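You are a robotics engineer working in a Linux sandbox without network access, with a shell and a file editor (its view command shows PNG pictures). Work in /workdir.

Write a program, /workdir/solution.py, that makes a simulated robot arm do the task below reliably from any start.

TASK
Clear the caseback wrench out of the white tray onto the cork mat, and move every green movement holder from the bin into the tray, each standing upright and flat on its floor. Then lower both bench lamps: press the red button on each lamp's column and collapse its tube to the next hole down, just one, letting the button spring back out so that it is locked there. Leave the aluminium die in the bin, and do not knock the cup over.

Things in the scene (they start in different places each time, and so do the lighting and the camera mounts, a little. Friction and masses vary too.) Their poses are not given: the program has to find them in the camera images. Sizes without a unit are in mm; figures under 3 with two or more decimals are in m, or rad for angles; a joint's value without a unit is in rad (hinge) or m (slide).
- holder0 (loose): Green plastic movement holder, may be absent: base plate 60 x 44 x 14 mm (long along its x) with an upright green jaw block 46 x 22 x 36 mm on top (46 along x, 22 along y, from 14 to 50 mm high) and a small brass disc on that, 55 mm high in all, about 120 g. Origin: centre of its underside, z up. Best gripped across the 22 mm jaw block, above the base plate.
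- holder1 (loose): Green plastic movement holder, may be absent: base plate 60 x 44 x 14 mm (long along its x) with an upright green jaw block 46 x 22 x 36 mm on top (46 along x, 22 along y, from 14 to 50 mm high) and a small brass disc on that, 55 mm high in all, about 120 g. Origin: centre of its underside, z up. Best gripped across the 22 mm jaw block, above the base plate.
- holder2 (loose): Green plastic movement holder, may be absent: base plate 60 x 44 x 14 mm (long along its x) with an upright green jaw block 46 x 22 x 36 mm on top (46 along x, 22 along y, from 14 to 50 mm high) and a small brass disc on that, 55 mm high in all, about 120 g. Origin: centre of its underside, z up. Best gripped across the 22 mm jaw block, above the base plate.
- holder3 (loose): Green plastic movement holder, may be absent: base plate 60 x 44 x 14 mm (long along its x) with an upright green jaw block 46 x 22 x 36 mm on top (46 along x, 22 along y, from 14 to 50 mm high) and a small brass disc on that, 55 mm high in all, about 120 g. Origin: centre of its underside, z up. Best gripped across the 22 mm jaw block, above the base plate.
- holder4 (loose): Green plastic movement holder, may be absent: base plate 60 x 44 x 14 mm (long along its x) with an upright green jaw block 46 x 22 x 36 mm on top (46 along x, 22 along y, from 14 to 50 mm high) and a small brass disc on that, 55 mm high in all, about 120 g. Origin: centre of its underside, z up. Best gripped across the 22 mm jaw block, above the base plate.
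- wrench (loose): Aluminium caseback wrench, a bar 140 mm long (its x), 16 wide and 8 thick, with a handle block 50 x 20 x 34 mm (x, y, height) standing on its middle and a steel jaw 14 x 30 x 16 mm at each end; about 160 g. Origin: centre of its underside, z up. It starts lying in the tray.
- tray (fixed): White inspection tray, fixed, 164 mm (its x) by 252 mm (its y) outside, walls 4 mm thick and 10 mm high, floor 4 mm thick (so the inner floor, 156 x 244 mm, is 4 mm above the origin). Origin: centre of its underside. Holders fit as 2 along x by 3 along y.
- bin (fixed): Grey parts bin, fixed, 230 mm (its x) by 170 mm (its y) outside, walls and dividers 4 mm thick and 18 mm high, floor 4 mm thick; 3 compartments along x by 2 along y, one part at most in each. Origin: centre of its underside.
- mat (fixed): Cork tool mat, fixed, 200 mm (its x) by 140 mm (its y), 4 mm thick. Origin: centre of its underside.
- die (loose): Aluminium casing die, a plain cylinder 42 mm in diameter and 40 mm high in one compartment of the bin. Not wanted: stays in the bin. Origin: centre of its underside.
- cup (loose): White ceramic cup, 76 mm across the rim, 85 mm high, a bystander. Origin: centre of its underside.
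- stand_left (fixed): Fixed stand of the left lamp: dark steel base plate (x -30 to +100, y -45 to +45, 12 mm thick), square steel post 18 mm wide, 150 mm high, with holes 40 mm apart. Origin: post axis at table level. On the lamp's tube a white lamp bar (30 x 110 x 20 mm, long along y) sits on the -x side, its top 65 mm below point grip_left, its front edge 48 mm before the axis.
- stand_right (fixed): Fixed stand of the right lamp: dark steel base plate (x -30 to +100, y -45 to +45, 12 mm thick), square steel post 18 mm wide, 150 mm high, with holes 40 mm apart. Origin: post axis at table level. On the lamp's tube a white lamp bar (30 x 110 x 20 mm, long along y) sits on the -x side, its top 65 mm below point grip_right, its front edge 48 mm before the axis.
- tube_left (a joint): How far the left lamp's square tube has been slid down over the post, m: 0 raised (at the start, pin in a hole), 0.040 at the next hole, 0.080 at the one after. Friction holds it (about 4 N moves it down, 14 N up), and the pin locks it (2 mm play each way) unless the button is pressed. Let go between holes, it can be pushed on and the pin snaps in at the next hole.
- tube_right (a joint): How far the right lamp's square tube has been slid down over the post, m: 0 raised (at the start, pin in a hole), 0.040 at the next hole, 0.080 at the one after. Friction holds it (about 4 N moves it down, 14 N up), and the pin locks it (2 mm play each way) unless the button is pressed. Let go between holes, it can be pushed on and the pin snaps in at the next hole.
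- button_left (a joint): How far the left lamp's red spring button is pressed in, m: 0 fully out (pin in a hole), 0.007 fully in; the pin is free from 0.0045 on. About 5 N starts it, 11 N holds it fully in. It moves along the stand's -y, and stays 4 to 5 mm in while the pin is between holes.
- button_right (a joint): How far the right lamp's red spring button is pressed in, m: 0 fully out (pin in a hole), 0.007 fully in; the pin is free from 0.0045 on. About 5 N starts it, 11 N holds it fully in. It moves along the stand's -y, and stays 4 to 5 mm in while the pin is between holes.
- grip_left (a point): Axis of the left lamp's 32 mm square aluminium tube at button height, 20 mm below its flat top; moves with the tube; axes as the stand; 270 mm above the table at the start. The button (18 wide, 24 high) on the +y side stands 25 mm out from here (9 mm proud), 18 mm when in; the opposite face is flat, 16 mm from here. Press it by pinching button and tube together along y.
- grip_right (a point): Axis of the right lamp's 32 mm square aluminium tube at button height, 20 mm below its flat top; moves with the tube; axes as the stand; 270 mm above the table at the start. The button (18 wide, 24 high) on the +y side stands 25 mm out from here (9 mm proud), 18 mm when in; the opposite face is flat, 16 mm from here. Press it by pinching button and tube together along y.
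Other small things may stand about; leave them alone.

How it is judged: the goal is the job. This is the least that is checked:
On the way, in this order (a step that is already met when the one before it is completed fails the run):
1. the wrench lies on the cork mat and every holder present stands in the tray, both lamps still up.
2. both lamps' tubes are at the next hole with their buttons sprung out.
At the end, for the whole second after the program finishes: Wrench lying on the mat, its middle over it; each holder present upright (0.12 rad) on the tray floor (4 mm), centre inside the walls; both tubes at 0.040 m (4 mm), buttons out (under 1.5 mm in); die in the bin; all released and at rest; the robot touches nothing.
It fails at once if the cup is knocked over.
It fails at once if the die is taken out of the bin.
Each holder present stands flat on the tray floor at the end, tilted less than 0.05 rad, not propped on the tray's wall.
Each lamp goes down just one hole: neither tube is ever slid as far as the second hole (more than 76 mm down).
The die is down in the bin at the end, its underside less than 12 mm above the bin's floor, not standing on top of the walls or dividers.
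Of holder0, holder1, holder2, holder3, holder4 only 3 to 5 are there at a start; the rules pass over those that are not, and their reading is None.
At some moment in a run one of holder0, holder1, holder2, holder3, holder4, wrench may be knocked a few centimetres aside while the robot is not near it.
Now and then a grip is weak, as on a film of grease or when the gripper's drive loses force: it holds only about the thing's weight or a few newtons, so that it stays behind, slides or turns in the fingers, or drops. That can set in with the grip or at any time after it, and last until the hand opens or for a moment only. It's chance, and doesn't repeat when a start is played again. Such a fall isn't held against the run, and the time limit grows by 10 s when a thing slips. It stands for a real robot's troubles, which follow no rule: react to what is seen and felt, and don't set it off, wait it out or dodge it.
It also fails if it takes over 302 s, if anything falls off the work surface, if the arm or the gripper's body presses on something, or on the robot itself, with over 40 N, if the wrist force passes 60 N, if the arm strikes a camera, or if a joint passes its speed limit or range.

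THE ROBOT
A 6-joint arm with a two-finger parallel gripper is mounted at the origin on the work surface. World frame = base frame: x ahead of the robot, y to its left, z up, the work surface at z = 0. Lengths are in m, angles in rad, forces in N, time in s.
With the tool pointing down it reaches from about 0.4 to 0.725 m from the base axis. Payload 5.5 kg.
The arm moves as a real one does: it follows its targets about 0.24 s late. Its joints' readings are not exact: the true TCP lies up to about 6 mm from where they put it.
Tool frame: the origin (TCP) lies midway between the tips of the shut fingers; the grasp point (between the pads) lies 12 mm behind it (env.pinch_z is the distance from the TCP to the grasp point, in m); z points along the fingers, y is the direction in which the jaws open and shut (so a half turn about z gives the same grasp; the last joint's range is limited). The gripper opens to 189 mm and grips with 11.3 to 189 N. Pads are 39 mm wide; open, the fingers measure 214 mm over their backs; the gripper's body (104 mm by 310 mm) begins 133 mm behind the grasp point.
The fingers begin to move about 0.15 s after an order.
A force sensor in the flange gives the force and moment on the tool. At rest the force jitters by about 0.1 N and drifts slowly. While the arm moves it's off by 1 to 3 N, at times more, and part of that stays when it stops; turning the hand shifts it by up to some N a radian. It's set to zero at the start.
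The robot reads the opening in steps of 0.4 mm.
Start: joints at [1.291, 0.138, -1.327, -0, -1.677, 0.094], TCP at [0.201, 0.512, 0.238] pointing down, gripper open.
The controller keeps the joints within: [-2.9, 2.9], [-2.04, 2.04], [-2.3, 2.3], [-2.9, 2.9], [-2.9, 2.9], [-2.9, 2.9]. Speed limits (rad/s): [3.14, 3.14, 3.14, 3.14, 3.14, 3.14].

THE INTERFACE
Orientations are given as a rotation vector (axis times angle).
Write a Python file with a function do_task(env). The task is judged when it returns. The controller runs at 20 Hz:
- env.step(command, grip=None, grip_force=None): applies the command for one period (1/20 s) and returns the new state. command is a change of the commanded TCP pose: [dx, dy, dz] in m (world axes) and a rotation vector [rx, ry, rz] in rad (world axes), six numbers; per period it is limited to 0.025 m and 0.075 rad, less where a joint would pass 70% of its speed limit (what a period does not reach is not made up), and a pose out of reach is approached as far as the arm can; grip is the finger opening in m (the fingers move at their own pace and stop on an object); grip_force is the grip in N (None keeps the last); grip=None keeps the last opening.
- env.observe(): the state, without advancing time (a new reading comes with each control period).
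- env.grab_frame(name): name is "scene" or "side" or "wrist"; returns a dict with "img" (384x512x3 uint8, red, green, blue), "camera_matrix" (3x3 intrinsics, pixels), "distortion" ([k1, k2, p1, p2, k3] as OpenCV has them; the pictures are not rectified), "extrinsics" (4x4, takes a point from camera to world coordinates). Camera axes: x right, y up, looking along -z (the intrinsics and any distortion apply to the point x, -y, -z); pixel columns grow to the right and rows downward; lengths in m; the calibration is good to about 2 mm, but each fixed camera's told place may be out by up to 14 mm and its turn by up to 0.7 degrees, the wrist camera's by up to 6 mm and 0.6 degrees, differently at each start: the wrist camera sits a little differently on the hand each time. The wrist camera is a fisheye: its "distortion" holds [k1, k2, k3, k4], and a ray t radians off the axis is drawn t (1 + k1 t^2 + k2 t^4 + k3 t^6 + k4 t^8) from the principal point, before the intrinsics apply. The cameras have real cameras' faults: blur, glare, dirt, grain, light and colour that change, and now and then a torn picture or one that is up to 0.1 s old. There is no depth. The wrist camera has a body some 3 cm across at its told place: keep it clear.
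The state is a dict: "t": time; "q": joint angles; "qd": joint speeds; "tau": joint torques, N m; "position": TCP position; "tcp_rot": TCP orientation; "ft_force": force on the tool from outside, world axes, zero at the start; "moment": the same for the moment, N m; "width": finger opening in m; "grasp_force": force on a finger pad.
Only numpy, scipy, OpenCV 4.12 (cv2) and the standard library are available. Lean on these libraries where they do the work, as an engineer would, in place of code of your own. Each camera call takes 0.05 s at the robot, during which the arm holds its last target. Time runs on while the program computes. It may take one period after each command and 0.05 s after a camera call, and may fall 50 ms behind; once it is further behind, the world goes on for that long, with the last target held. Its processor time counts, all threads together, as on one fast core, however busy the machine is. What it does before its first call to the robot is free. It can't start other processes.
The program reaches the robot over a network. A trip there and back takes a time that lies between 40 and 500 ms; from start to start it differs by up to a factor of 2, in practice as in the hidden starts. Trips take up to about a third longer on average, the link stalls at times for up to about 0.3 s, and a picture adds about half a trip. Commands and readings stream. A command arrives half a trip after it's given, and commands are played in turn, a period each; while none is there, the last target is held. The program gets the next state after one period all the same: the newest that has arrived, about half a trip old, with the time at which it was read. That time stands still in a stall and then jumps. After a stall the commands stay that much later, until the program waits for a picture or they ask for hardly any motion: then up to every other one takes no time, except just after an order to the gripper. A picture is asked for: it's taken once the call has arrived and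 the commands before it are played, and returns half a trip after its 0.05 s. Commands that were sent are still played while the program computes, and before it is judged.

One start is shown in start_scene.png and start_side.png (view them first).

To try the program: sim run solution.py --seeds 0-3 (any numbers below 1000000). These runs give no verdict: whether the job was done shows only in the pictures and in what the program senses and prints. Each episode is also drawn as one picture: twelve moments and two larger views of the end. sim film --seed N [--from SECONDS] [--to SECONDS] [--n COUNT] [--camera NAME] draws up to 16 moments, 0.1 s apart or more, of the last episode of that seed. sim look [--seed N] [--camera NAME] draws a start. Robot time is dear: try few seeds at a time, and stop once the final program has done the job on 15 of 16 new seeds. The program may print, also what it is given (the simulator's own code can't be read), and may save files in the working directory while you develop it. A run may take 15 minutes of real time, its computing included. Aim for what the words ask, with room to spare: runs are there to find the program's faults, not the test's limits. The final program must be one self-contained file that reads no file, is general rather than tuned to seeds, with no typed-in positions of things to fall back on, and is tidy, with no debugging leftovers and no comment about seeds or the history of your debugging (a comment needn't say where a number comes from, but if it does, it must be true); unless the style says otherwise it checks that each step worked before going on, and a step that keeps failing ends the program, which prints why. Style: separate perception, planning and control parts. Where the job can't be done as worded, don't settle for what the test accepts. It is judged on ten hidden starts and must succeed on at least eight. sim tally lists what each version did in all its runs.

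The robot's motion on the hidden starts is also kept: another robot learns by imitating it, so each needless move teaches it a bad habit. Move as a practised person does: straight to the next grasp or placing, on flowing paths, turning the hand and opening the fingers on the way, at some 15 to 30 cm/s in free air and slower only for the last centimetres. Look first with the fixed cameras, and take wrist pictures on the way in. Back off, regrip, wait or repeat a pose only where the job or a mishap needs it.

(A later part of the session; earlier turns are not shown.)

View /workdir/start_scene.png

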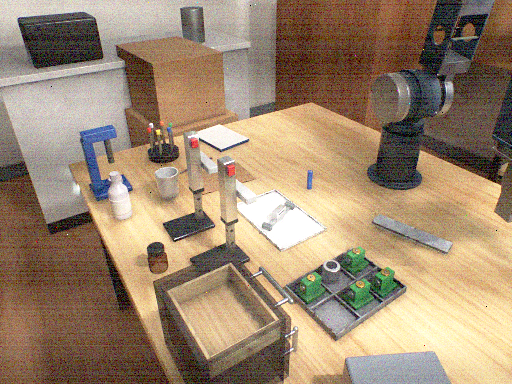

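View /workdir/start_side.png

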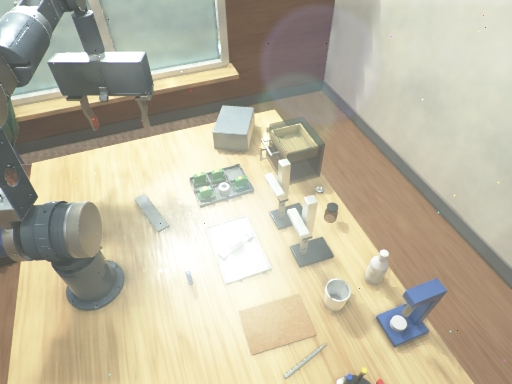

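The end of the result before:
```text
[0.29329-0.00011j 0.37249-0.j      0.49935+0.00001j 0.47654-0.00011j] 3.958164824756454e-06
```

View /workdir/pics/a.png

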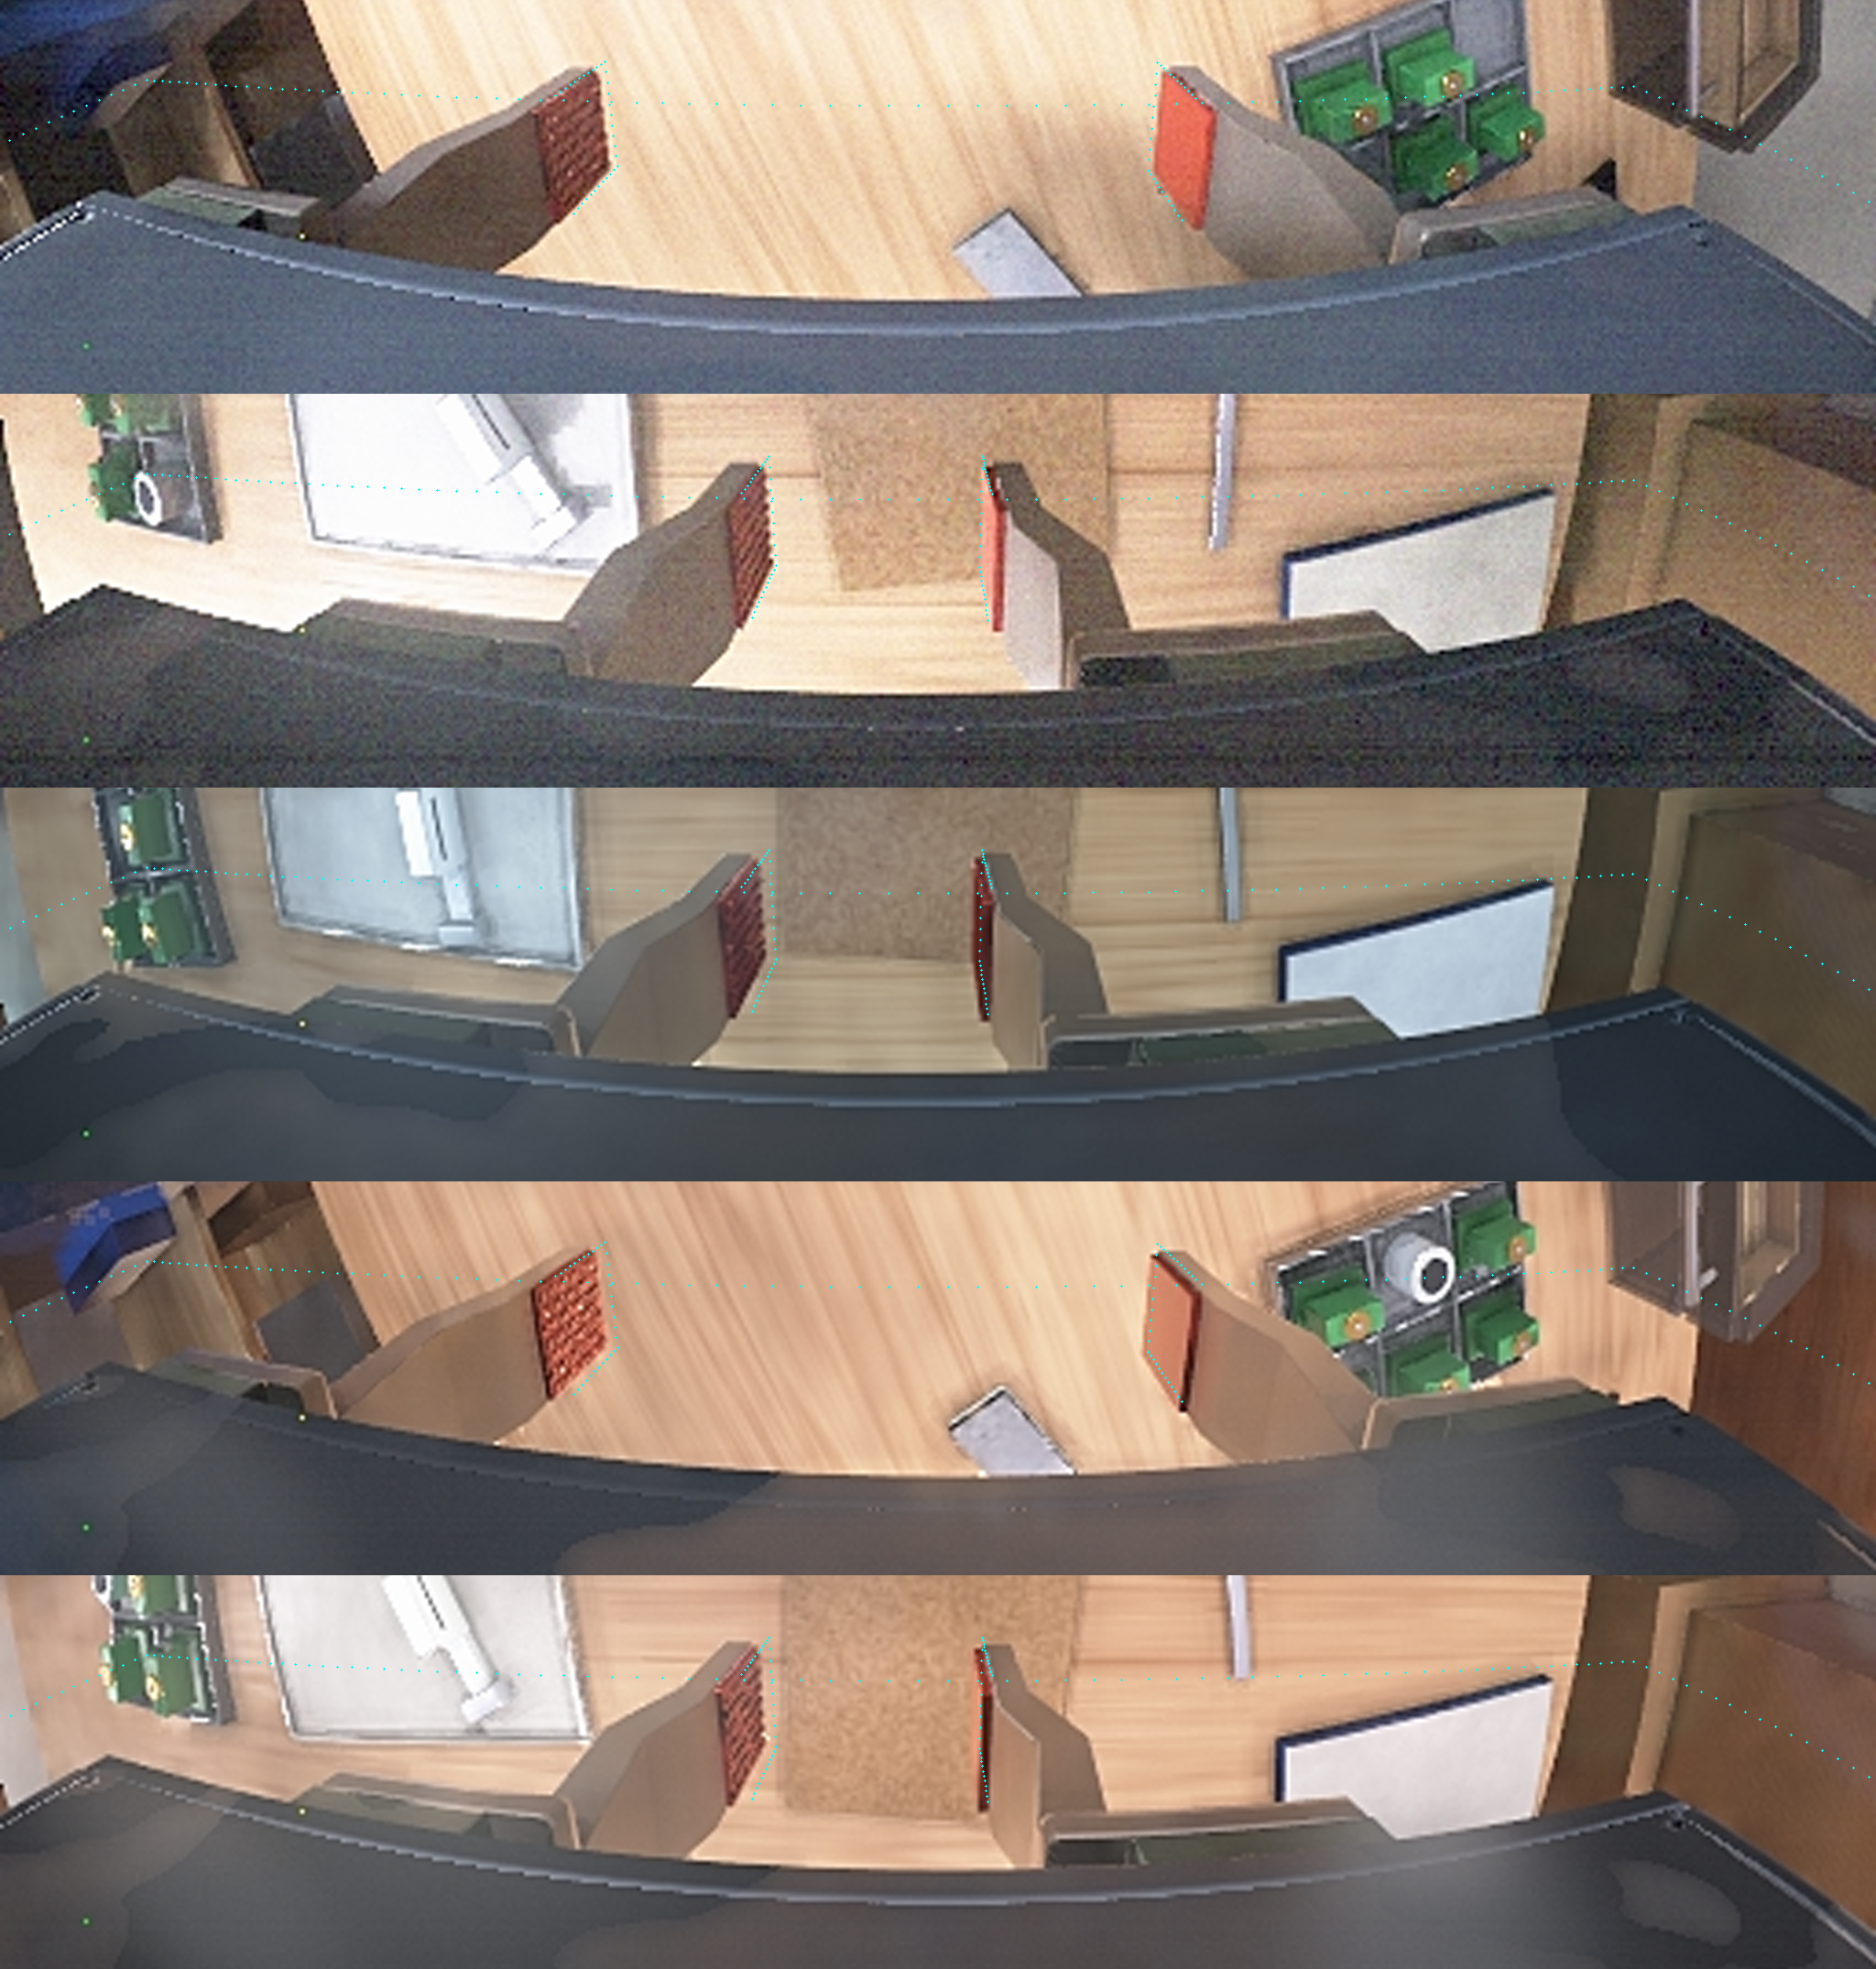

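```bash
cd /workdir; mkdir -p src; cat > src/a_model.py <<'E'
"""Tidy a watchmaker's bench: wrench to the mat, holders to the tray, both lamps one hole down.

The file has five parts:
  geometry    box models of the things and of the hand
  perception  fits those models to the camera pictures
  planning    chooses grasps, places and paths that keep the hand clear
  control     streams smooth motion, grips, and feels for contact
  the job     runs the steps in order, checks each one and recovers from mishaps
Units are m, rad, N and s.
"""
from dataclasses import dataclass, replace
from functools import cached_property
from itertools import product

import cv2
import numpy as np
from scipy import ndimage
from scipy.optimize import least_squares, minimize
from scipy.spatial.transform import Rotation

cv2.setNumThreads(1)


class JobFailed(Exception):
    """A step cannot be done, or keeps failing."""


# ---------------------------------------------------------------------------------------------
# Geometry
# ---------------------------------------------------------------------------------------------

UP = np.array([0.0, 0.0, 1.0])
FLIP = np.diag([1.0, -1.0, -1.0, 1.0])


def frame(position=(0, 0, 0), yaw=0.0, pitch=0.0, roll=0.0):
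    """Homogeneous transform from a position and z-y-x Euler angles."""
    pose = np.eye(4)
    pose[:3, :3] = Rotation.from_euler("ZYX", [yaw, pitch, roll]).as_matrix()
    pose[:3, 3] = position
    return pose


def nudged(pose, shift=(0, 0, 0), turn=(0, 0, 0)):
    """The pose shifted, and turned about its own origin, both in its parent's axes."""
    out = pose.copy()
    out[:3, :3] = cv2.Rodrigues(np.array(turn, float))[0] @ pose[:3, :3]
    out[:3, 3] += shift
    return out


def to_world(pose, points):
    return np.asarray(points) @ pose[:3, :3].T + pose[:3, 3]


def to_local(pose, points):
    return (np.asarray(points) - pose[:3, 3]) @ pose[:3, :3]


def wrap(angle, period=2 * np.pi):
    return (angle + period / 2) % period - period / 2


def span(half, step):
    """Multiples of step from about -half to +half."""
    count = round(half / step)
    return np.arange(-count, count + 1) * step


def block(size_x, size_y, z_from, z_to, x=0.0, y=0.0):
    """Lowest and highest corner of an axis-aligned box."""
    return (x - size_x / 2, y - size_y / 2, z_from), (x + size_x / 2, y + size_y / 2, z_to)


class Shape:
    """A rigid union of boxes."""

    def __init__(self, *boxes, spacing=0.008):
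        self.low, self.high = np.array(boxes, float).transpose(1, 0, 2)
        self.spacing = spacing

    @cached_property
    def corners(self):
        """The eight corners of each box."""
        pick = np.array(list(product((False, True), repeat=3)))
        return np.where(pick, self.high[:, None], self.low[:, None])

    @cached_property
    def edges(self):
        """Points along the edges, a hair outside the boxes, and the edge direction at each."""
        points, directions = [], []
        for low, high in zip(self.low - 2e-4, self.high + 2e-4):
            for axis in range(3):
                count = round((high[axis] - low[axis]) / self.spacing - 0.1)
                ticks = list(zip(low, high))
                ticks[axis] = np.linspace(low[axis], high[axis], 2 * count + 1)[1::2]
                points += product(*ticks)
                directions += [np.eye(3)[axis]] * (4 * count)
        return np.array(points), np.array(directions)


@dataclass(eq=False)
class Thing:
    """A shape at a pose, with how well it matched the pictures."""

    shape: Shape
    pose: np.ndarray
    score: float = 0.0

    @property
    def position(self):
        return self.pose[:3, 3]

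    @property
    def yaw(self):
        return np.arctan2(self.pose[1, 0], self.pose[0, 0])

    @property
    def tilt(self):
        return np.arccos(np.clip(self.pose[2, 2], -1, 1))

    @property
    def corners(self):
        return to_world(self.pose, self.shape.corners)

    def distance(self, points):
        """Distance from each point to the surface, negative inside."""
        local = to_local(self.pose, points)[..., None, :]
        gap = np.maximum(self.shape.low - local, local - self.shape.high)
        return (np.linalg.norm(np.maximum(gap, 0), axis=-1) + np.minimum(gap.max(-1), 0)).min(-1)

    def hides(self, eye, points):
        """Which of the points lie behind this thing, seen from the eye."""
        eye = to_local(self.pose, eye)
        rays = (to_local(self.pose, points) - eye).T[:, None] + 1e-12
        first = (self.shape.low - eye).T[..., None] / rays
        second = (self.shape.high - eye).T[..., None] / rays
        enter, leave = np.minimum(first, second).max(0), np.maximum(first, second).min(0)
        return ((enter < leave) & (enter < 1) & (enter > 0)).any(0)


def open_box(size_x, size_y, height, cells_x=1, cells_y=1):
    """A floor with 4 mm walls around and between its compartments."""
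    along_x = np.linspace(-1, 1, cells_x + 1) * (size_x / 2 - 0.002)
    along_y = np.linspace(-1, 1, cells_y + 1) * (size_y / 2 - 0.002)
    return Shape(block(size_x - 0.008, size_y - 0.008, 0, FLOOR),
                 *[block(0.004, size_y, 0, height, x=x) for x in along_x],
                 *[block(size_x, 0.004, 0, height, y=y) for y in along_y], spacing=0.016)


def lamp_shape(drop):
    """Base plate, post, tube, lamp bar and button, with the tube slid down by drop."""
    grip = GRIP_HEIGHT - drop
    return Shape(block(0.130, 0.090, 0, 0.012, x=0.035),
                 block(0.018, 0.018, 0.012, 0.150),
                 block(0.032, 0.032, grip - 0.160, grip + TUBE_TOP),
                 block(0.030, 0.110, grip - 0.085, grip - 0.065, x=-0.033),
                 block(0.018, 0.009, grip - 0.012, grip + 0.012, y=0.0205))


def hand_shape(opening, margin=0.0):
    """Fingers, carriages and body in the tool frame, as the cameras see them."""
    boxes = [block(0.076 + margin / 2, 0.310, -0.270, -0.145)]
    for side in (-1, 1):
        for width, inner, outer, z_from, z_to in ((0.039, 0, 0.0125, -0.045, 0),
                                                  (0.042, 0.002, 0.026, -0.085, -0.045),
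                                                  (0.046, 0.008, 0.032, -0.130, -0.085),
                                                  (0.074, 0.010, 0.110, -0.145, -0.128)):
            boxes.append(block(width + 2 * margin, outer - inner + 2 * margin, z_from, z_to,
                               y=side * (opening + inner + outer) / 2))
    return Shape(*boxes, spacing=0.014)


FLOOR = 0.004            # thickness of the mat and of the floors of tray and bin
GRIP_HEIGHT = 0.270      # height of a raised lamp's button
TUBE_TOP = 0.020         # from the button's centre to the top of the tube
HOLE_PITCH = 0.040
TRAY_SIZE = np.array([0.164, 0.252])
BIN_SIZE = np.array([0.230, 0.170])
MAT_SIZE = np.array([0.200, 0.140])

TRAY = open_box(*TRAY_SIZE, 0.010)
BIN = open_box(*BIN_SIZE, 0.018, 3, 2)
MAT = Shape(block(*MAT_SIZE, 0, FLOOR))
HOLDER = Shape(block(0.060, 0.044, 0, 0.014), block(0.046, 0.022, 0.014, 0.050))
WRENCH = Shape(block(0.112, 0.016, 0, 0.008), block(0.050, 0.020, 0.008, 0.042),
               block(0.014, 0.030, 0, 0.016, x=-0.063), block(0.014, 0.030, 0, 0.016, x=0.063))
DIE = Shape(block(0.042, 0.024, 0, 0.040), block(0.024, 0.042, 0, 0.040))
LAMP_UP = lamp_shape(0.0)
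LAMP_DOWN = lamp_shape(HOLE_PITCH)


E
cat > src/b_view.py <<'E'
# ---------------------------------------------------------------------------------------------
# Perception
# ---------------------------------------------------------------------------------------------

def sample(image, pixels):
    """Bilinear look-up for a 2-D array of pixel positions; zero outside the image."""
    return cv2.remap(image, np.asarray(pixels, np.float32), None, cv2.INTER_LINEAR)


class View:
    """One picture, with its camera's pose (OpenCV axes) and the hand as it was at the time."""

    def __init__(self, shot, pose, hand):
        self.image = shot["img"]
        self.matrix = np.asarray(shot["camera_matrix"], float)
        self.distortion = np.asarray(shot["distortion"], float)
        self.fisheye = len(self.distortion) == 4
        self.pose = pose
        self.hand = hand

    @property
    def eye(self):
        return self.pose[:3, 3]

    def project(self, points):
        """Pixels of world points (OpenCV's projectors also work out Jacobians, which is slow)."""
        local = to_local(self.pose, points)
        flat, depth = local[..., :2], local[..., 2:]
        if self.fisheye:
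            k1, k2, k3, k4 = self.distortion
            radius = np.hypot(flat[..., :1], flat[..., 1:]) + 1e-12
            angle = np.arctan2(radius, depth)
            sq = angle * angle
            flat = flat * (angle / radius * (1 + sq * (k1 + sq * (k2 + sq * (k3 + sq * k4)))))
        else:
            k1, k2, p1, p2, k3 = self.distortion
            flat = np.clip(flat / np.maximum(depth, 1e-3), -1, 1)
            x, y = flat[..., :1], flat[..., 1:]
            sq = x * x + y * y
            gain = 1 + sq * (k1 + sq * (k2 + sq * k3)) + 2 * (p1 * y + p2 * x)
            flat = flat * gain + sq * (p2, p1)
        return flat * self.matrix.diagonal()[:2] + self.matrix[:2, 2]

    def rays(self, pixels):
        """World directions of pixels."""
        model = cv2.fisheye if self.fisheye else cv2
        flat = model.undistortPoints(np.array(pixels, float).reshape(-1, 1, 2),
                                     self.matrix, self.distortion)[:, 0]
        return np.c_[flat, np.ones(len(flat))] @ self.pose[:3, :3].T

    def at_height(self, pixels, height):
        """The world points at a given height that the pixels show."""
        rays = self.rays(pixels)
        return self.eye + rays * (height - self.eye[2]) / np.minimum(rays[:, 2:], -1e-3)

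    def sees(self, points, things=()):
        """Which points are in the picture, and behind neither the hand nor the things."""
        pixels = self.project(points)
        seen = ((pixels > 2) & (pixels < np.array(self.image.shape[1::-1]) - 3)).all(-1)
        for thing in (self.hand, *things):
            seen &= ~thing.hides(self.eye, points)
        return seen

    @cached_property
    def colour(self):
        """Smoothed log colour, in which differences do not depend on the exposure."""
        smooth = cv2.GaussianBlur(self.image.astype(np.float32), (0, 0), 0.8)
        return np.log(smooth + np.float32(0.08 * np.percentile(smooth[::4, ::4], 90) + 1))

    @cached_property
    def edge_field(self):
        """Edge strength times the cosine and sine of twice the gradient's angle."""
        mix = np.array([[0.33, 0.34, 0.33], [1.0, -1.0, 0.0], [0.5, 0.5, -1.0]])
        opponent = cv2.transform(self.colour, mix)
        dx, dy = (cv2.Scharr(opponent, -1, *order) / 32 for order in ((1, 0), (0, 1)))
        total = np.ones((1, 3))
        field = cv2.merge([cv2.transform(dx * dx - dy * dy, total),
                           cv2.transform(2 * dx * dy, total)])
        energy = np.hypot(field[..., 0], field[..., 1]) + 1e-12
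        grain = max(2 * float(np.median(energy[60:230:2, 130:380:2])), 4e-5)
        return field * (np.log1p(energy / grain) / 4 / energy)[..., None]

    @cached_property
    def green(self):
        """How much each pixel looks like holder plastic, 0 to 1."""
        red, green, blue = cv2.split(self.colour)
        excess = green - np.maximum(red, (red + 2 * blue) / 3)
        strong = excess[cv2.blur(excess, (5, 5)) > 0.15]
        level = max(np.median(strong), 0.2) if len(strong) > 100 else 0.2
        return np.clip(2.5 * excess / level - 0.7, 0, 1).astype(np.float32)

    @cached_property
    def red(self):
        """Redness, scored so that wood and other browns stay near zero."""
        red, green, blue = cv2.split(self.colour)
        return red - green - np.abs(green - blue)


class Outline:
    """The edges of a thing that one view can see, ready to be scored against the picture."""

    def __init__(self, thing, view, others=()):
        points, directions = thing.shape.edges
        world = to_world(thing.pose, points)
        facing = np.flatnonzero(~thing.hides(view.eye, world))
        seen = facing[view.sees(world[facing], others)]
        self.view, self.points = view, points[seen]
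        tangent = (view.project(to_world(thing.pose, self.points + 1e-3 * directions[seen]))
                   - view.project(world[seen]))
        angle = 2 * np.arctan2(tangent[:, 1], tangent[:, 0])
        length = np.sqrt(np.linalg.norm(tangent, axis=1))
        share = np.sqrt(len(seen) / max(len(facing), 1)) * length / (length.sum() + 1e-9)
        self.weights = (-np.c_[np.cos(angle), np.sin(angle)] * share[:, None]).ravel()
        self.weights = self.weights.astype(np.float32)

    def score(self, pose):
        if not len(self.points):
            return 0.0
        pixels = self.view.project(to_world(pose, self.points))
        return float(sample(self.view.edge_field, pixels[None]).ravel() @ self.weights)

    def scores(self, pose, shifts):
        """The score for each of many small horizontal shifts of the pose."""
        if not len(self.points):
            return np.zeros(len(shifts))
        probes = np.array([[0, 0, 0], [1e-3, 0, 0], [0, 1e-3, 0]])
        basis = self.view.project(to_world(pose, self.points) + probes[:, None]).reshape(3, -1)
        basis[1:] = (basis[1:] - basis[0]) / 1e-3
        pixels = np.c_[np.ones(len(shifts)), shifts].astype(np.float32) @ basis.astype(np.float32)
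        found = sample(self.view.edge_field, pixels.reshape(len(shifts), -1, 2))
        return found.reshape(len(shifts), -1) @ self.weights


PLANAR = np.diag([0.002, 0.002, 0, 0, 0, 0.04])[[0, 1, 5]]
SPATIAL = np.diag([0.004, 0.004, 0.005, 0.15, 0.15, 0.15])


def climb(score, pose, moves, effort=40):
    """The nearby pose with the best score, and that score; moves are the first steps to try."""
    def moved(amounts):
        change = amounts @ moves
        return nudged(pose, change[:3], change[3:])

    count = len(moves)
    options = {"initial_simplex": np.eye(count + 1, count, -1), "xatol": 0.08, "fatol": np.inf,
               "maxfev": effort * count}
    best = minimize(lambda amounts: -score(moved(amounts)), np.zeros(count),
                    method="Nelder-Mead", options=options)
    return moved(best.x), -best.fun


def polish_edges(thing, views, others=(), moves=PLANAR):
    """Settle a nearly right pose on to the pictures' edges."""
    outlines = [Outline(thing, view, others) for view in views]
    return Thing(thing.shape, *climb(lambda pose: sum(o.score(pose) for o in outlines) / len(views),
                                     thing.pose, moves))


def match_edges(guesses, views, reach, others=()):
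    """The pose that fits the pictures' edges best within reach (in x and y) of any guess."""
    shifts = np.array(list(product(span(reach, 0.003), repeat=2)))
    found = []
    for guess in guesses:
        scores = sum(Outline(guess, view, others).scores(guess.pose, shifts) for view in views)
        best = scores.argmax()
        found.append(Thing(guess.shape, nudged(guess.pose, (*shifts[best], 0)), scores[best]))
    found.sort(key=lambda thing: -thing.score)
    return best_of(polish_edges(thing, views, others) for thing in found[:1 + len(found) // 40])


def best_of(things):
    return max(things, key=lambda thing: thing.score)


def turned(thing, half, step=0.06):
    """Copies of a thing turned about the vertical by up to half each way."""
    return [replace(thing, pose=nudged(thing.pose, turn=angle * UP)) for angle in span(half, step)]


def in_work_area(points):
    radius = np.hypot(points[..., 0], points[..., 1])
    return (radius > 0.28) & (radius < 0.82) & (points[..., 0] > 0.1)


def find_rectangles(view, feature, shape, size, count=2):
    """Guesses for a flat rectangle that stands out in a feature image along all four sides."""
    cell, band = 0.005, 4
    grid = np.stack(np.meshgrid(span(0.85, cell), span(0.85, cell), [FLOOR], indexing="ij"), -1)
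    grid = grid[:, :, 0]
    plan = cv2.remap(feature, view.project(grid).astype(np.float32), None, cv2.INTER_LINEAR,
                     borderMode=cv2.BORDER_REPLICATE)
    middle = (len(plan) // 2,) * 2
    cells = np.round(size / cell / 2).astype(int)
    best, best_yaw = np.full(plan.shape, -np.inf), np.zeros(plan.shape)
    for yaw in span(np.pi / 2, np.pi / 30)[1:]:
        spin = cv2.getRotationMatrix2D(middle, -np.degrees(yaw), 1)
        square = cv2.warpAffine(plan, spin, plan.shape)
        sides = []
        for axis, window in enumerate(((2 * cells[1] - 1, band + 1), (band + 1, 2 * cells[0] - 1))):
            strip = cv2.blur(square, window)
            sides += [np.roll(strip, sign * (cells[axis] - band), axis)
                      - np.roll(strip, sign * (cells[axis] + band - 1), axis) for sign in (-1, 1)]
        score = cv2.warpAffine(np.min(sides, 0) + 0.3 * np.mean(sides, 0), spin, plan.shape,
                               flags=cv2.WARP_INVERSE_MAP)
        best_yaw[score > best] = yaw
        best = np.maximum(best, score)
    peaks = np.argwhere((best == ndimage.maximum_filter(best, 21)) & in_work_area(grid))
    peaks = sorted(map(tuple, peaks), key=lambda peak: -best[peak])[:count]
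    return [Thing(shape, frame((*grid[peak][:2], 0), best_yaw[peak]), best[peak]) for peak in peaks]


def blobs(mask, least):
    """Centre and area of each patch of at least so many pixels, largest first."""
    _, _, stats, centres = cv2.connectedComponentsWithStats(mask.astype(np.uint8))
    areas = stats[1:, cv2.CC_STAT_AREA]
    return [(centres[1 + i], areas[i]) for i in np.argsort(-areas) if areas[i] >= least]


E
cat > dv.py <<'E'
import glob,pickle,time,os
os.environ['OPENBLAS_NUM_THREADS']='1'
exec(''.join(open(f).read() for f in sorted(glob.glob('src/*.py'))))
np.set_printoptions(precision=4,suppress=True,linewidth=200)
def save(n,im): cv2.imwrite('pics/'+n+'.png',np.ascontiguousarray(im[...,::-1]) if im.ndim==3 else im)
def tool(s): return nudged(np.eye(4),s['position'],s['tcp_rot'])
def load(fn):
    o=pickle.load(open(fn,'rb')); o=o[0] if isinstance(o,tuple) else o
    n,f,s=[a for a in o if a[0]=='wrist'][0]; X=np.linalg.inv(tool(s))@f['extrinsics']
    V=[]
    for n,f,s in o:
        T=f['extrinsics']@np.linalg.inv(X) if n=='wrist' else tool(s)
        v=View(f,f['extrinsics']@FLIP,Thing(hand_shape(s['width'],.003),T)); v.name=n; v.s=s; V.append(v)
    return V
def draw(v,things,k=2,gain=True):
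    im=v.image
    if gain: im=np.clip(im*(230/np.percentile(im,97)),0,255).astype(np.uint8)
    im=cv2.resize(im,None,fx=k,fy=k,interpolation=cv2.INTER_CUBIC)
    for t in things:
        P=to_world(t.pose,Shape(*zip(t.shape.low,t.shape.high),spacing=.004).edges[0]);P=P[v.sees(P,[t])]
        for p in v.project(P): cv2.circle(im,tuple(np.round((p+.5)*k-.5).astype(int)),0 if k<4 else 1,(255,0,255),-1)
    return im
def ps(t): return f'({t.position[0]*1e3:.0f},{t.position[1]*1e3:.0f},{t.yaw:.2f}|{t.score:.2f})'
def tile(I,n):
    I=list(I)+[I[0]*0]*(-len(I)%n); return np.vstack([np.hstack(I[i:i+n]) for i in range(0,len(I),n)])
E
cat > t2.py <<'E'
from dv import *
I=[]
for fn in sorted(glob.glob('data/[sv]*.pkl')):
    V=load(fn); print(fn)
    for v in V[:2]:
        t0=time.time()
        r,g,b=cv2.split(v.colour); T=[]
        for nm,ft,sh,sz in (('tray',b,TRAY,TRAY_SIZE),('bin',-r,BIN,BIN_SIZE),('mat',r-1.3*b,MAT,MAT_SIZE)):
            G=find_rectangles(v,ft,sh,sz); M=[match_edges(turned(x,.06),[v],.012) for x in G]
            print('  ',v.name,nm,[ps(x) for x in G],[ps(x) for x in M]); T.append(M[0])
        for c,a in blobs(v.red>.3,12)[:8]:
            p=v.at_height(c,.27)[0]
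            if in_work_area(p) and v.name=='scene':
                m=match_edges(turned(Thing(LAMP_UP,frame((p[0],p[1]-.024,0))),.4,.1),[v],.021);T.append(m)
                print('   lamp',a,p,ps(m),ps(match_edges(turned(m,.1),[V[1]],.04)))
        print('   t',time.time()-t0)
        I.append(draw(v,T)[180:740,200:840])
save('a',tile(I[:12],4))
E
python3 t2.py
```

View /workdir/pics/a.png

```text
data/s0.pkl
   scene tray ['(340,-660,0.21|0.63)', '(600,520,-0.42|0.48)'] ['(342,-651,0.12|0.40)', '(592,516,-0.37|0.08)']
   scene bin ['(495,300,0.10|0.63)', '(775,-140,0.10|0.49)'] ['(506,301,0.07|0.29)', '(766,-143,0.16|0.04)']
   scene mat ['(720,-370,-0.21|0.15)', '(520,160,-0.31|0.13)'] ['(710,-393,-0.16|0.13)', '(527,151,-0.26|0.09)']
   lamp 52 [ 0.681 -0.147  0.27 ] (680,-163,-0.04|0.25) (682,-161,-0.04|0.61)
   lamp 18 [ 0.7422 -0.2916  0.27  ] (724,-333,-0.32|0.05) (733,-339,-0.33|0.10)
   t 0.7857058048248291
   side tray ['(795,-55,0.31|0.55)', '(790,10,-0.31|0.53)'] ['(795,-67,0.26|0.11)', '(805,3,-0.40|0.15)']
   side bin ['(775,-115,0.21|0.51)', '(510,305,0.10|0.51)'] ['(768,-128,-0.10|0.15)', '(510,306,0.07|0.44)']
   side mat ['(635,135,-1.26|0.20)', '(620,-70,-0.94|0.18)'] ['(644,130,-1.27|0.09)', '(626,-81,-0.90|0.05)']
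   t 0.5412819385528564
data/s1.pkl
   scene tray ['(635,505,0.31|0.59)', '(385,-625,0.31|0.58)'] ['(630,504,0.24|0.09)', '(393,-615,0.15|0.59)']
   scene bin ['(505,275,0.00|0.63)', '(780,-110,0.21|0.60)'] ['(509,288,-0.02|0.56)', '(776,-95,-0.01|0.18)']
   scene mat ['(480,440,0.00|0.17)', '(770,-55,-0.21|0.17)'] ['(494,444,-0.02|0.27)', '(781,-49,-0.14|0.43)']
   lamp 100 [0.6989 0.0962 0.27  ] (699,81,-0.08|0.36) (680,47,-0.02|0.62)
   lamp 81 [ 0.6926 -0.1243  0.27  ] (688,-147,-0.17|0.68) (670,-176,-0.14|0.64)
   lamp 18 [ 0.7757 -0.2376  0.27  ] (769,-276,-0.04|0.13) (732,-321,-0.09|0.10)
   t 0.7007646560668945
   side tray ['(600,-460,1.26|0.50)', '(775,225,-0.10|0.49)'] ['(603,-457,1.31|0.08)', '(786,234,-0.02|0.20)']
   side bin ['(490,265,0.00|0.66)', '(770,-150,0.10|0.42)'] ['(494,270,-0.02|0.58)', '(755,-148,-0.10|0.22)']
   side mat ['(630,260,1.47|0.16)', '(600,200,0.73|0.15)'] ['(613,269,1.36|0.36)', '(586,209,0.82|0.10)']
   t 0.5107307434082031
data/s2.pkl
   scene tray ['(730,250,1.47|0.52)', '(610,535,-0.42|0.51)'] ['(741,237,1.48|0.22)', '(598,521,-0.35|0.15)']
   scene bin ['(505,315,-0.10|0.81)', '(790,-80,0.21|0.62)'] ['(515,314,-0.13|0.57)', '(788,-72,-0.11|0.18)']
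   scene mat ['(795,-5,0.31|0.23)', '(260,-745,0.52|0.22)'] ['(783,-30,0.12|0.42)', '(243,-758,0.72|0.32)']
   lamp 70 [0.6901 0.1001 0.27  ] (691,81,0.10|0.30) (699,70,0.06|0.55)
   lamp 54 [ 0.7049 -0.0921  0.27  ] (699,-116,-0.19|0.57) (708,-136,-0.16|0.65)
   lamp 12 [ 0.7671 -0.23    0.27  ] (782,-247,-0.39|0.11) (765,-273,-0.25|0.11)
   t 0.7095491886138916
   side tray ['(505,-30,-0.10|0.56)', '(730,-260,-1.47|0.56)'] ['(502,-30,-0.10|0.72)', '(735,-271,-1.66|0.17)']
   side bin ['(785,-95,0.21|0.58)', '(355,730,1.47|0.43)'] ['(777,-84,0.13|0.07)', '(346,767,1.46|0.11)']
   side mat ['(655,-55,-0.94|0.16)', '(660,-55,-0.94|0.16)'] ['(652,-57,-0.95|0.08)', '(651,-57,-0.95|0.08)']
   t 0.5248568058013916
data/s3.pkl
   scene tray ['(365,-655,0.21|0.81)', '(735,230,1.47|0.51)'] ['(365,-645,0.15|0.64)', '(749,219,1.52|0.19)']
   scene bin ['(490,285,-0.10|0.71)', '(770,-125,0.10|0.64)'] ['(491,286,-0.10|0.56)', '(769,-97,-0.03|0.21)']
   scene mat ['(785,-40,0.21|0.24)', '(685,415,0.31|0.21)'] ['(790,-46,0.19|0.44)', '(693,409,0.38|0.04)']
   lamp 74 [0.685  0.0721 0.27  ] (692,58,0.26|0.36) (688,43,0.21|0.55)
   lamp 61 [ 0.6843 -0.1273  0.27  ] (683,-146,-0.11|0.60) (680,-156,-0.11|0.64)
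   lamp 19 [ 0.7664 -0.2724  0.27  ] (759,-285,-0.33|0.13) (744,-259,-0.19|0.08)
   t 0.6854841709136963
   side tray ['(730,-270,-1.47|0.51)', '(360,735,-0.94|0.47)'] ['(743,-278,-1.47|0.11)', '(373,748,-0.95|0.09)']
   side bin ['(775,-135,0.10|0.50)', '(500,275,-0.10|0.48)'] ['(768,-131,-0.13|0.17)', '(492,269,-0.10|0.44)']
   side mat ['(630,145,0.94|0.18)', '(515,-330,0.00|0.17)'] ['(618,157,0.95|0.05)', '(518,-330,-0.00|0.72)']
   t 0.5695927143096924
data/s4.pkl
   scene tray ['(345,-685,0.10|0.83)', '(730,215,1.47|0.46)'] ['(349,-666,0.13|0.81)', '(742,202,1.55|0.25)']
   scene bin ['(770,-120,0.10|0.56)', '(500,265,-0.21|0.54)'] ['(761,-139,0.06|0.10)', '(500,273,-0.08|0.56)']
   scene mat ['(660,400,0.63|0.22)', '(530,-585,0.94|0.18)'] ['(661,403,0.69|0.10)', '(551,-602,0.66|0.26)']
   lamp 65 [0.6756 0.0662 0.27  ] (678,54,-0.03|0.37) (677,58,-0.08|0.33)
   lamp 59 [ 0.6828 -0.1352  0.27  ] (688,-144,0.06|0.61) (685,-139,0.06|0.39)
   lamp 19 [ 0.7544 -0.2856  0.27  ] (734,-314,-0.20|0.10) (737,-346,-0.27|0.05)
   t 0.7141916751861572
   side tray ['(500,-30,-0.10|0.53)', '(795,-30,0.31|0.50)'] ['(500,-34,-0.11|0.37)', '(790,-29,0.26|0.06)']
   side bin ['(770,-90,0.21|0.50)', '(310,730,1.47|0.40)'] ['(755,-84,0.16|0.08)', '(322,761,1.54|0.07)']
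   side mat ['(635,-50,-1.05|0.18)', '(605,160,0.31|0.18)'] ['(643,-43,-0.96|0.04)', '(602,170,0.20|0.08)']
   t 0.5145432949066162
data/s5.pkl
   scene tray ['(355,-680,0.10|0.89)', '(780,180,-0.10|0.73)'] ['(360,-669,0.17|0.51)', '(791,192,-0.04|0.31)']
   scene bin ['(475,260,-0.21|0.93)', '(775,-150,0.10|0.72)'] ['(483,271,-0.13|0.37)', '(775,-138,0.06|0.10)']
   scene mat ['(805,-75,0.21|0.18)', '(520,-305,1.57|0.17)'] ['(787,-52,0.03|0.37)', '(512,-293,1.52|0.06)']
   lamp 98 [0.686 0.08  0.27 ] (689,63,0.16|0.30) (684,81,0.17|0.59)
   lamp 77 [ 0.6866 -0.16    0.27  ] (685,-177,-0.22|0.54) (678,-154,-0.22|0.61)
   lamp 37 [ 0.434  -0.2634  0.27  ] (425,-271,-0.45|0.10) (373,-322,-0.03|0.16)
   lamp 33 [ 0.3745 -0.3601  0.27  ] (349,-396,-0.63|0.16) (331,-383,-0.48|0.07)
   lamp 19 [ 0.7611 -0.2978  0.27  ] (779,-336,-0.32|0.08) (783,-358,-0.10|0.15)
   t 0.8902194499969482
   side tray ['(780,-245,0.10|0.54)', '(630,-470,1.36|0.49)'] ['(787,-232,0.17|0.06)', '(642,-457,1.47|0.04)']
   side bin ['(475,280,-0.10|0.80)', '(775,-140,0.10|0.43)'] ['(477,293,-0.10|0.59)', '(759,-133,-0.12|0.18)']
   side mat ['(470,-300,0.00|0.21)', '(690,-430,0.84|0.16)'] ['(467,-299,-0.06|0.53)', '(694,-442,0.87|0.24)']
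   t 0.5713772773742676
data/v5.pkl
   scene tray ['(355,-680,0.10|0.89)', '(780,180,-0.10|0.73)'] ['(360,-669,0.17|0.51)', '(791,192,-0.04|0.31)']
   scene bin ['(475,260,-0.21|0.93)', '(775,-150,0.10|0.72)'] ['(483,271,-0.13|0.37)', '(775,-138,0.06|0.10)']
   scene mat ['(805,-75,0.21|0.18)', '(520,-305,1.57|0.17)'] ['(787,-52,0.03|0.37)', '(512,-293,1.52|0.06)']
   lamp 98 [0.686 0.08  0.27 ] (689,63,0.16|0.30) (684,81,0.17|0.59)
   lamp 77 [ 0.6866 -0.16    0.27  ] (685,-177,-0.22|0.54) (678,-154,-0.22|0.61)
   lamp 37 [ 0.434  -0.2634  0.27  ] (425,-271,-0.45|0.10) (373,-322,-0.03|0.16)
   lamp 33 [ 0.3745 -0.3601  0.27  ] (349,-396,-0.63|0.16) (331,-383,-0.48|0.07)
   lamp 19 [ 0.7611 -0.2978  0.27  ] (779,-336,-0.32|0.08) (783,-358,-0.10|0.15)
   t 0.9204111099243164
   side tray ['(780,-245,0.10|0.54)', '(630,-470,1.36|0.49)'] ['(787,-232,0.17|0.06)', '(642,-457,1.47|0.04)']
   side bin ['(475,280,-0.10|0.80)', '(775,-140,0.10|0.43)'] ['(477,293,-0.10|0.59)', '(759,-133,-0.12|0.18)']
   side mat ['(470,-300,0.00|0.21)', '(690,-430,0.84|0.16)'] ['(467,-299,-0.06|0.53)', '(694,-442,0.87|0.24)']
   t 0.4252181053161621
data/v6.pkl
   scene tray ['(375,-650,0.21|0.78)', '(720,360,-0.63|0.54)'] ['(382,-646,0.14|0.50)', '(706,376,-0.61|0.09)']
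   scene bin ['(775,-155,0.10|0.66)', '(535,275,-0.10|0.56)'] ['(773,-150,0.03|0.06)', '(539,292,-0.04|0.47)']
   scene mat ['(340,245,1.26|0.19)', '(345,245,1.26|0.19)'] ['(336,233,1.37|0.15)', '(335,232,1.37|0.15)']
   lamp 85 [0.6805 0.0901 0.27  ] (687,75,0.12|0.24) (684,83,0.13|0.57)
   lamp 67 [ 0.6822 -0.164   0.27  ] (684,-178,-0.03|0.45) (679,-168,-0.04|0.59)
   lamp 20 [ 0.7662 -0.2834  0.27  ] (764,-291,-0.20|0.10) (747,-275,-0.08|0.11)
   t 0.5452334880828857
   side tray ['(685,400,-1.47|0.53)', '(505,-25,0.00|0.48)'] ['(692,405,-1.41|0.14)', '(505,-29,-0.04|0.68)']
   side bin ['(545,305,0.00|0.60)', '(775,-145,0.10|0.47)'] ['(540,300,-0.06|0.58)', '(766,-130,-0.03|0.18)']
   side mat ['(625,205,1.05|0.13)', '(520,190,0.73|0.13)'] ['(630,192,1.13|0.05)', '(512,192,0.85|0.12)']
   t 0.3793346881866455
data/v7.pkl
   scene tray ['(345,-660,0.21|0.70)', '(360,-720,0.94|0.50)'] ['(343,-638,0.08|0.80)', '(374,-715,0.81|0.23)']
   scene bin ['(480,305,0.10|0.52)', '(790,-90,0.21|0.44)'] ['(485,311,0.10|0.52)', '(763,-64,0.09|0.23)']
   scene mat ['(680,425,0.31|0.20)', '(500,-610,1.47|0.14)'] ['(694,434,0.29|0.08)', '(482,-632,1.62|0.35)']
   lamp 63 [ 0.6798 -0.1172  0.27  ] (685,-133,0.24|0.61) (689,-134,0.25|0.60)
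   lamp 21 [ 0.749  -0.2524  0.27  ] (740,-271,-0.36|0.16) (747,-227,-0.41|0.07)
   lamp 20 [0.6657 0.0606 0.27  ] (672,52,0.02|0.34) (674,54,0.04|0.50)
   t 0.5146563053131104
   side tray ['(815,-25,0.52|0.53)', '(770,270,-0.10|0.50)'] ['(831,-24,0.49|0.16)', '(784,256,-0.07|0.15)']
   side bin ['(495,320,0.10|0.60)', '(780,-80,0.21|0.55)'] ['(482,319,0.11|0.44)', '(762,-78,0.19|0.22)']
   side mat ['(640,155,-1.26|0.21)', '(635,-40,-0.94|0.16)'] ['(640,146,-1.26|0.16)', '(649,-42,-0.70|0.19)']
   t 0.3323967456817627
data/v8.pkl
   scene tray ['(350,-655,0.21|0.64)', '(655,-440,1.36|0.56)'] ['(364,-656,0.14|0.50)', '(667,-426,1.27|0.16)']
   scene bin ['(525,275,0.00|0.89)', '(775,-135,0.10|0.57)'] ['(535,279,-0.05|0.60)', '(770,-151,0.02|0.08)']
   scene mat ['(460,-450,1.15|0.19)', '(725,335,0.21|0.17)'] ['(449,-447,1.18|0.31)', '(734,343,0.13|0.09)']
   lamp 50 [ 0.6818 -0.144   0.27  ] (684,-160,0.05|0.61) (672,-173,0.06|0.65)
   lamp 50 [0.6875 0.0455 0.27  ] (689,26,-0.04|0.47) (675,10,-0.06|0.46)
   lamp 20 [ 0.772 -0.273  0.27 ] (754,-316,-0.36|0.13) (729,-310,-0.31|0.08)
   t 0.4421877861022949
   side tray ['(365,730,-0.94|0.48)', '(730,340,0.10|0.48)'] ['(383,730,-0.97|0.13)', '(714,329,0.08|0.16)']
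   side bin ['(525,265,0.00|0.59)', '(770,-140,0.10|0.50)'] ['(519,263,-0.02|0.50)', '(751,-127,0.05|0.19)']
   side mat ['(475,-335,-0.10|0.16)', '(635,105,-1.26|0.14)'] ['(471,-335,-0.08|0.46)', '(622,99,-1.20|0.09)']
   t 0.3800783157348633
```

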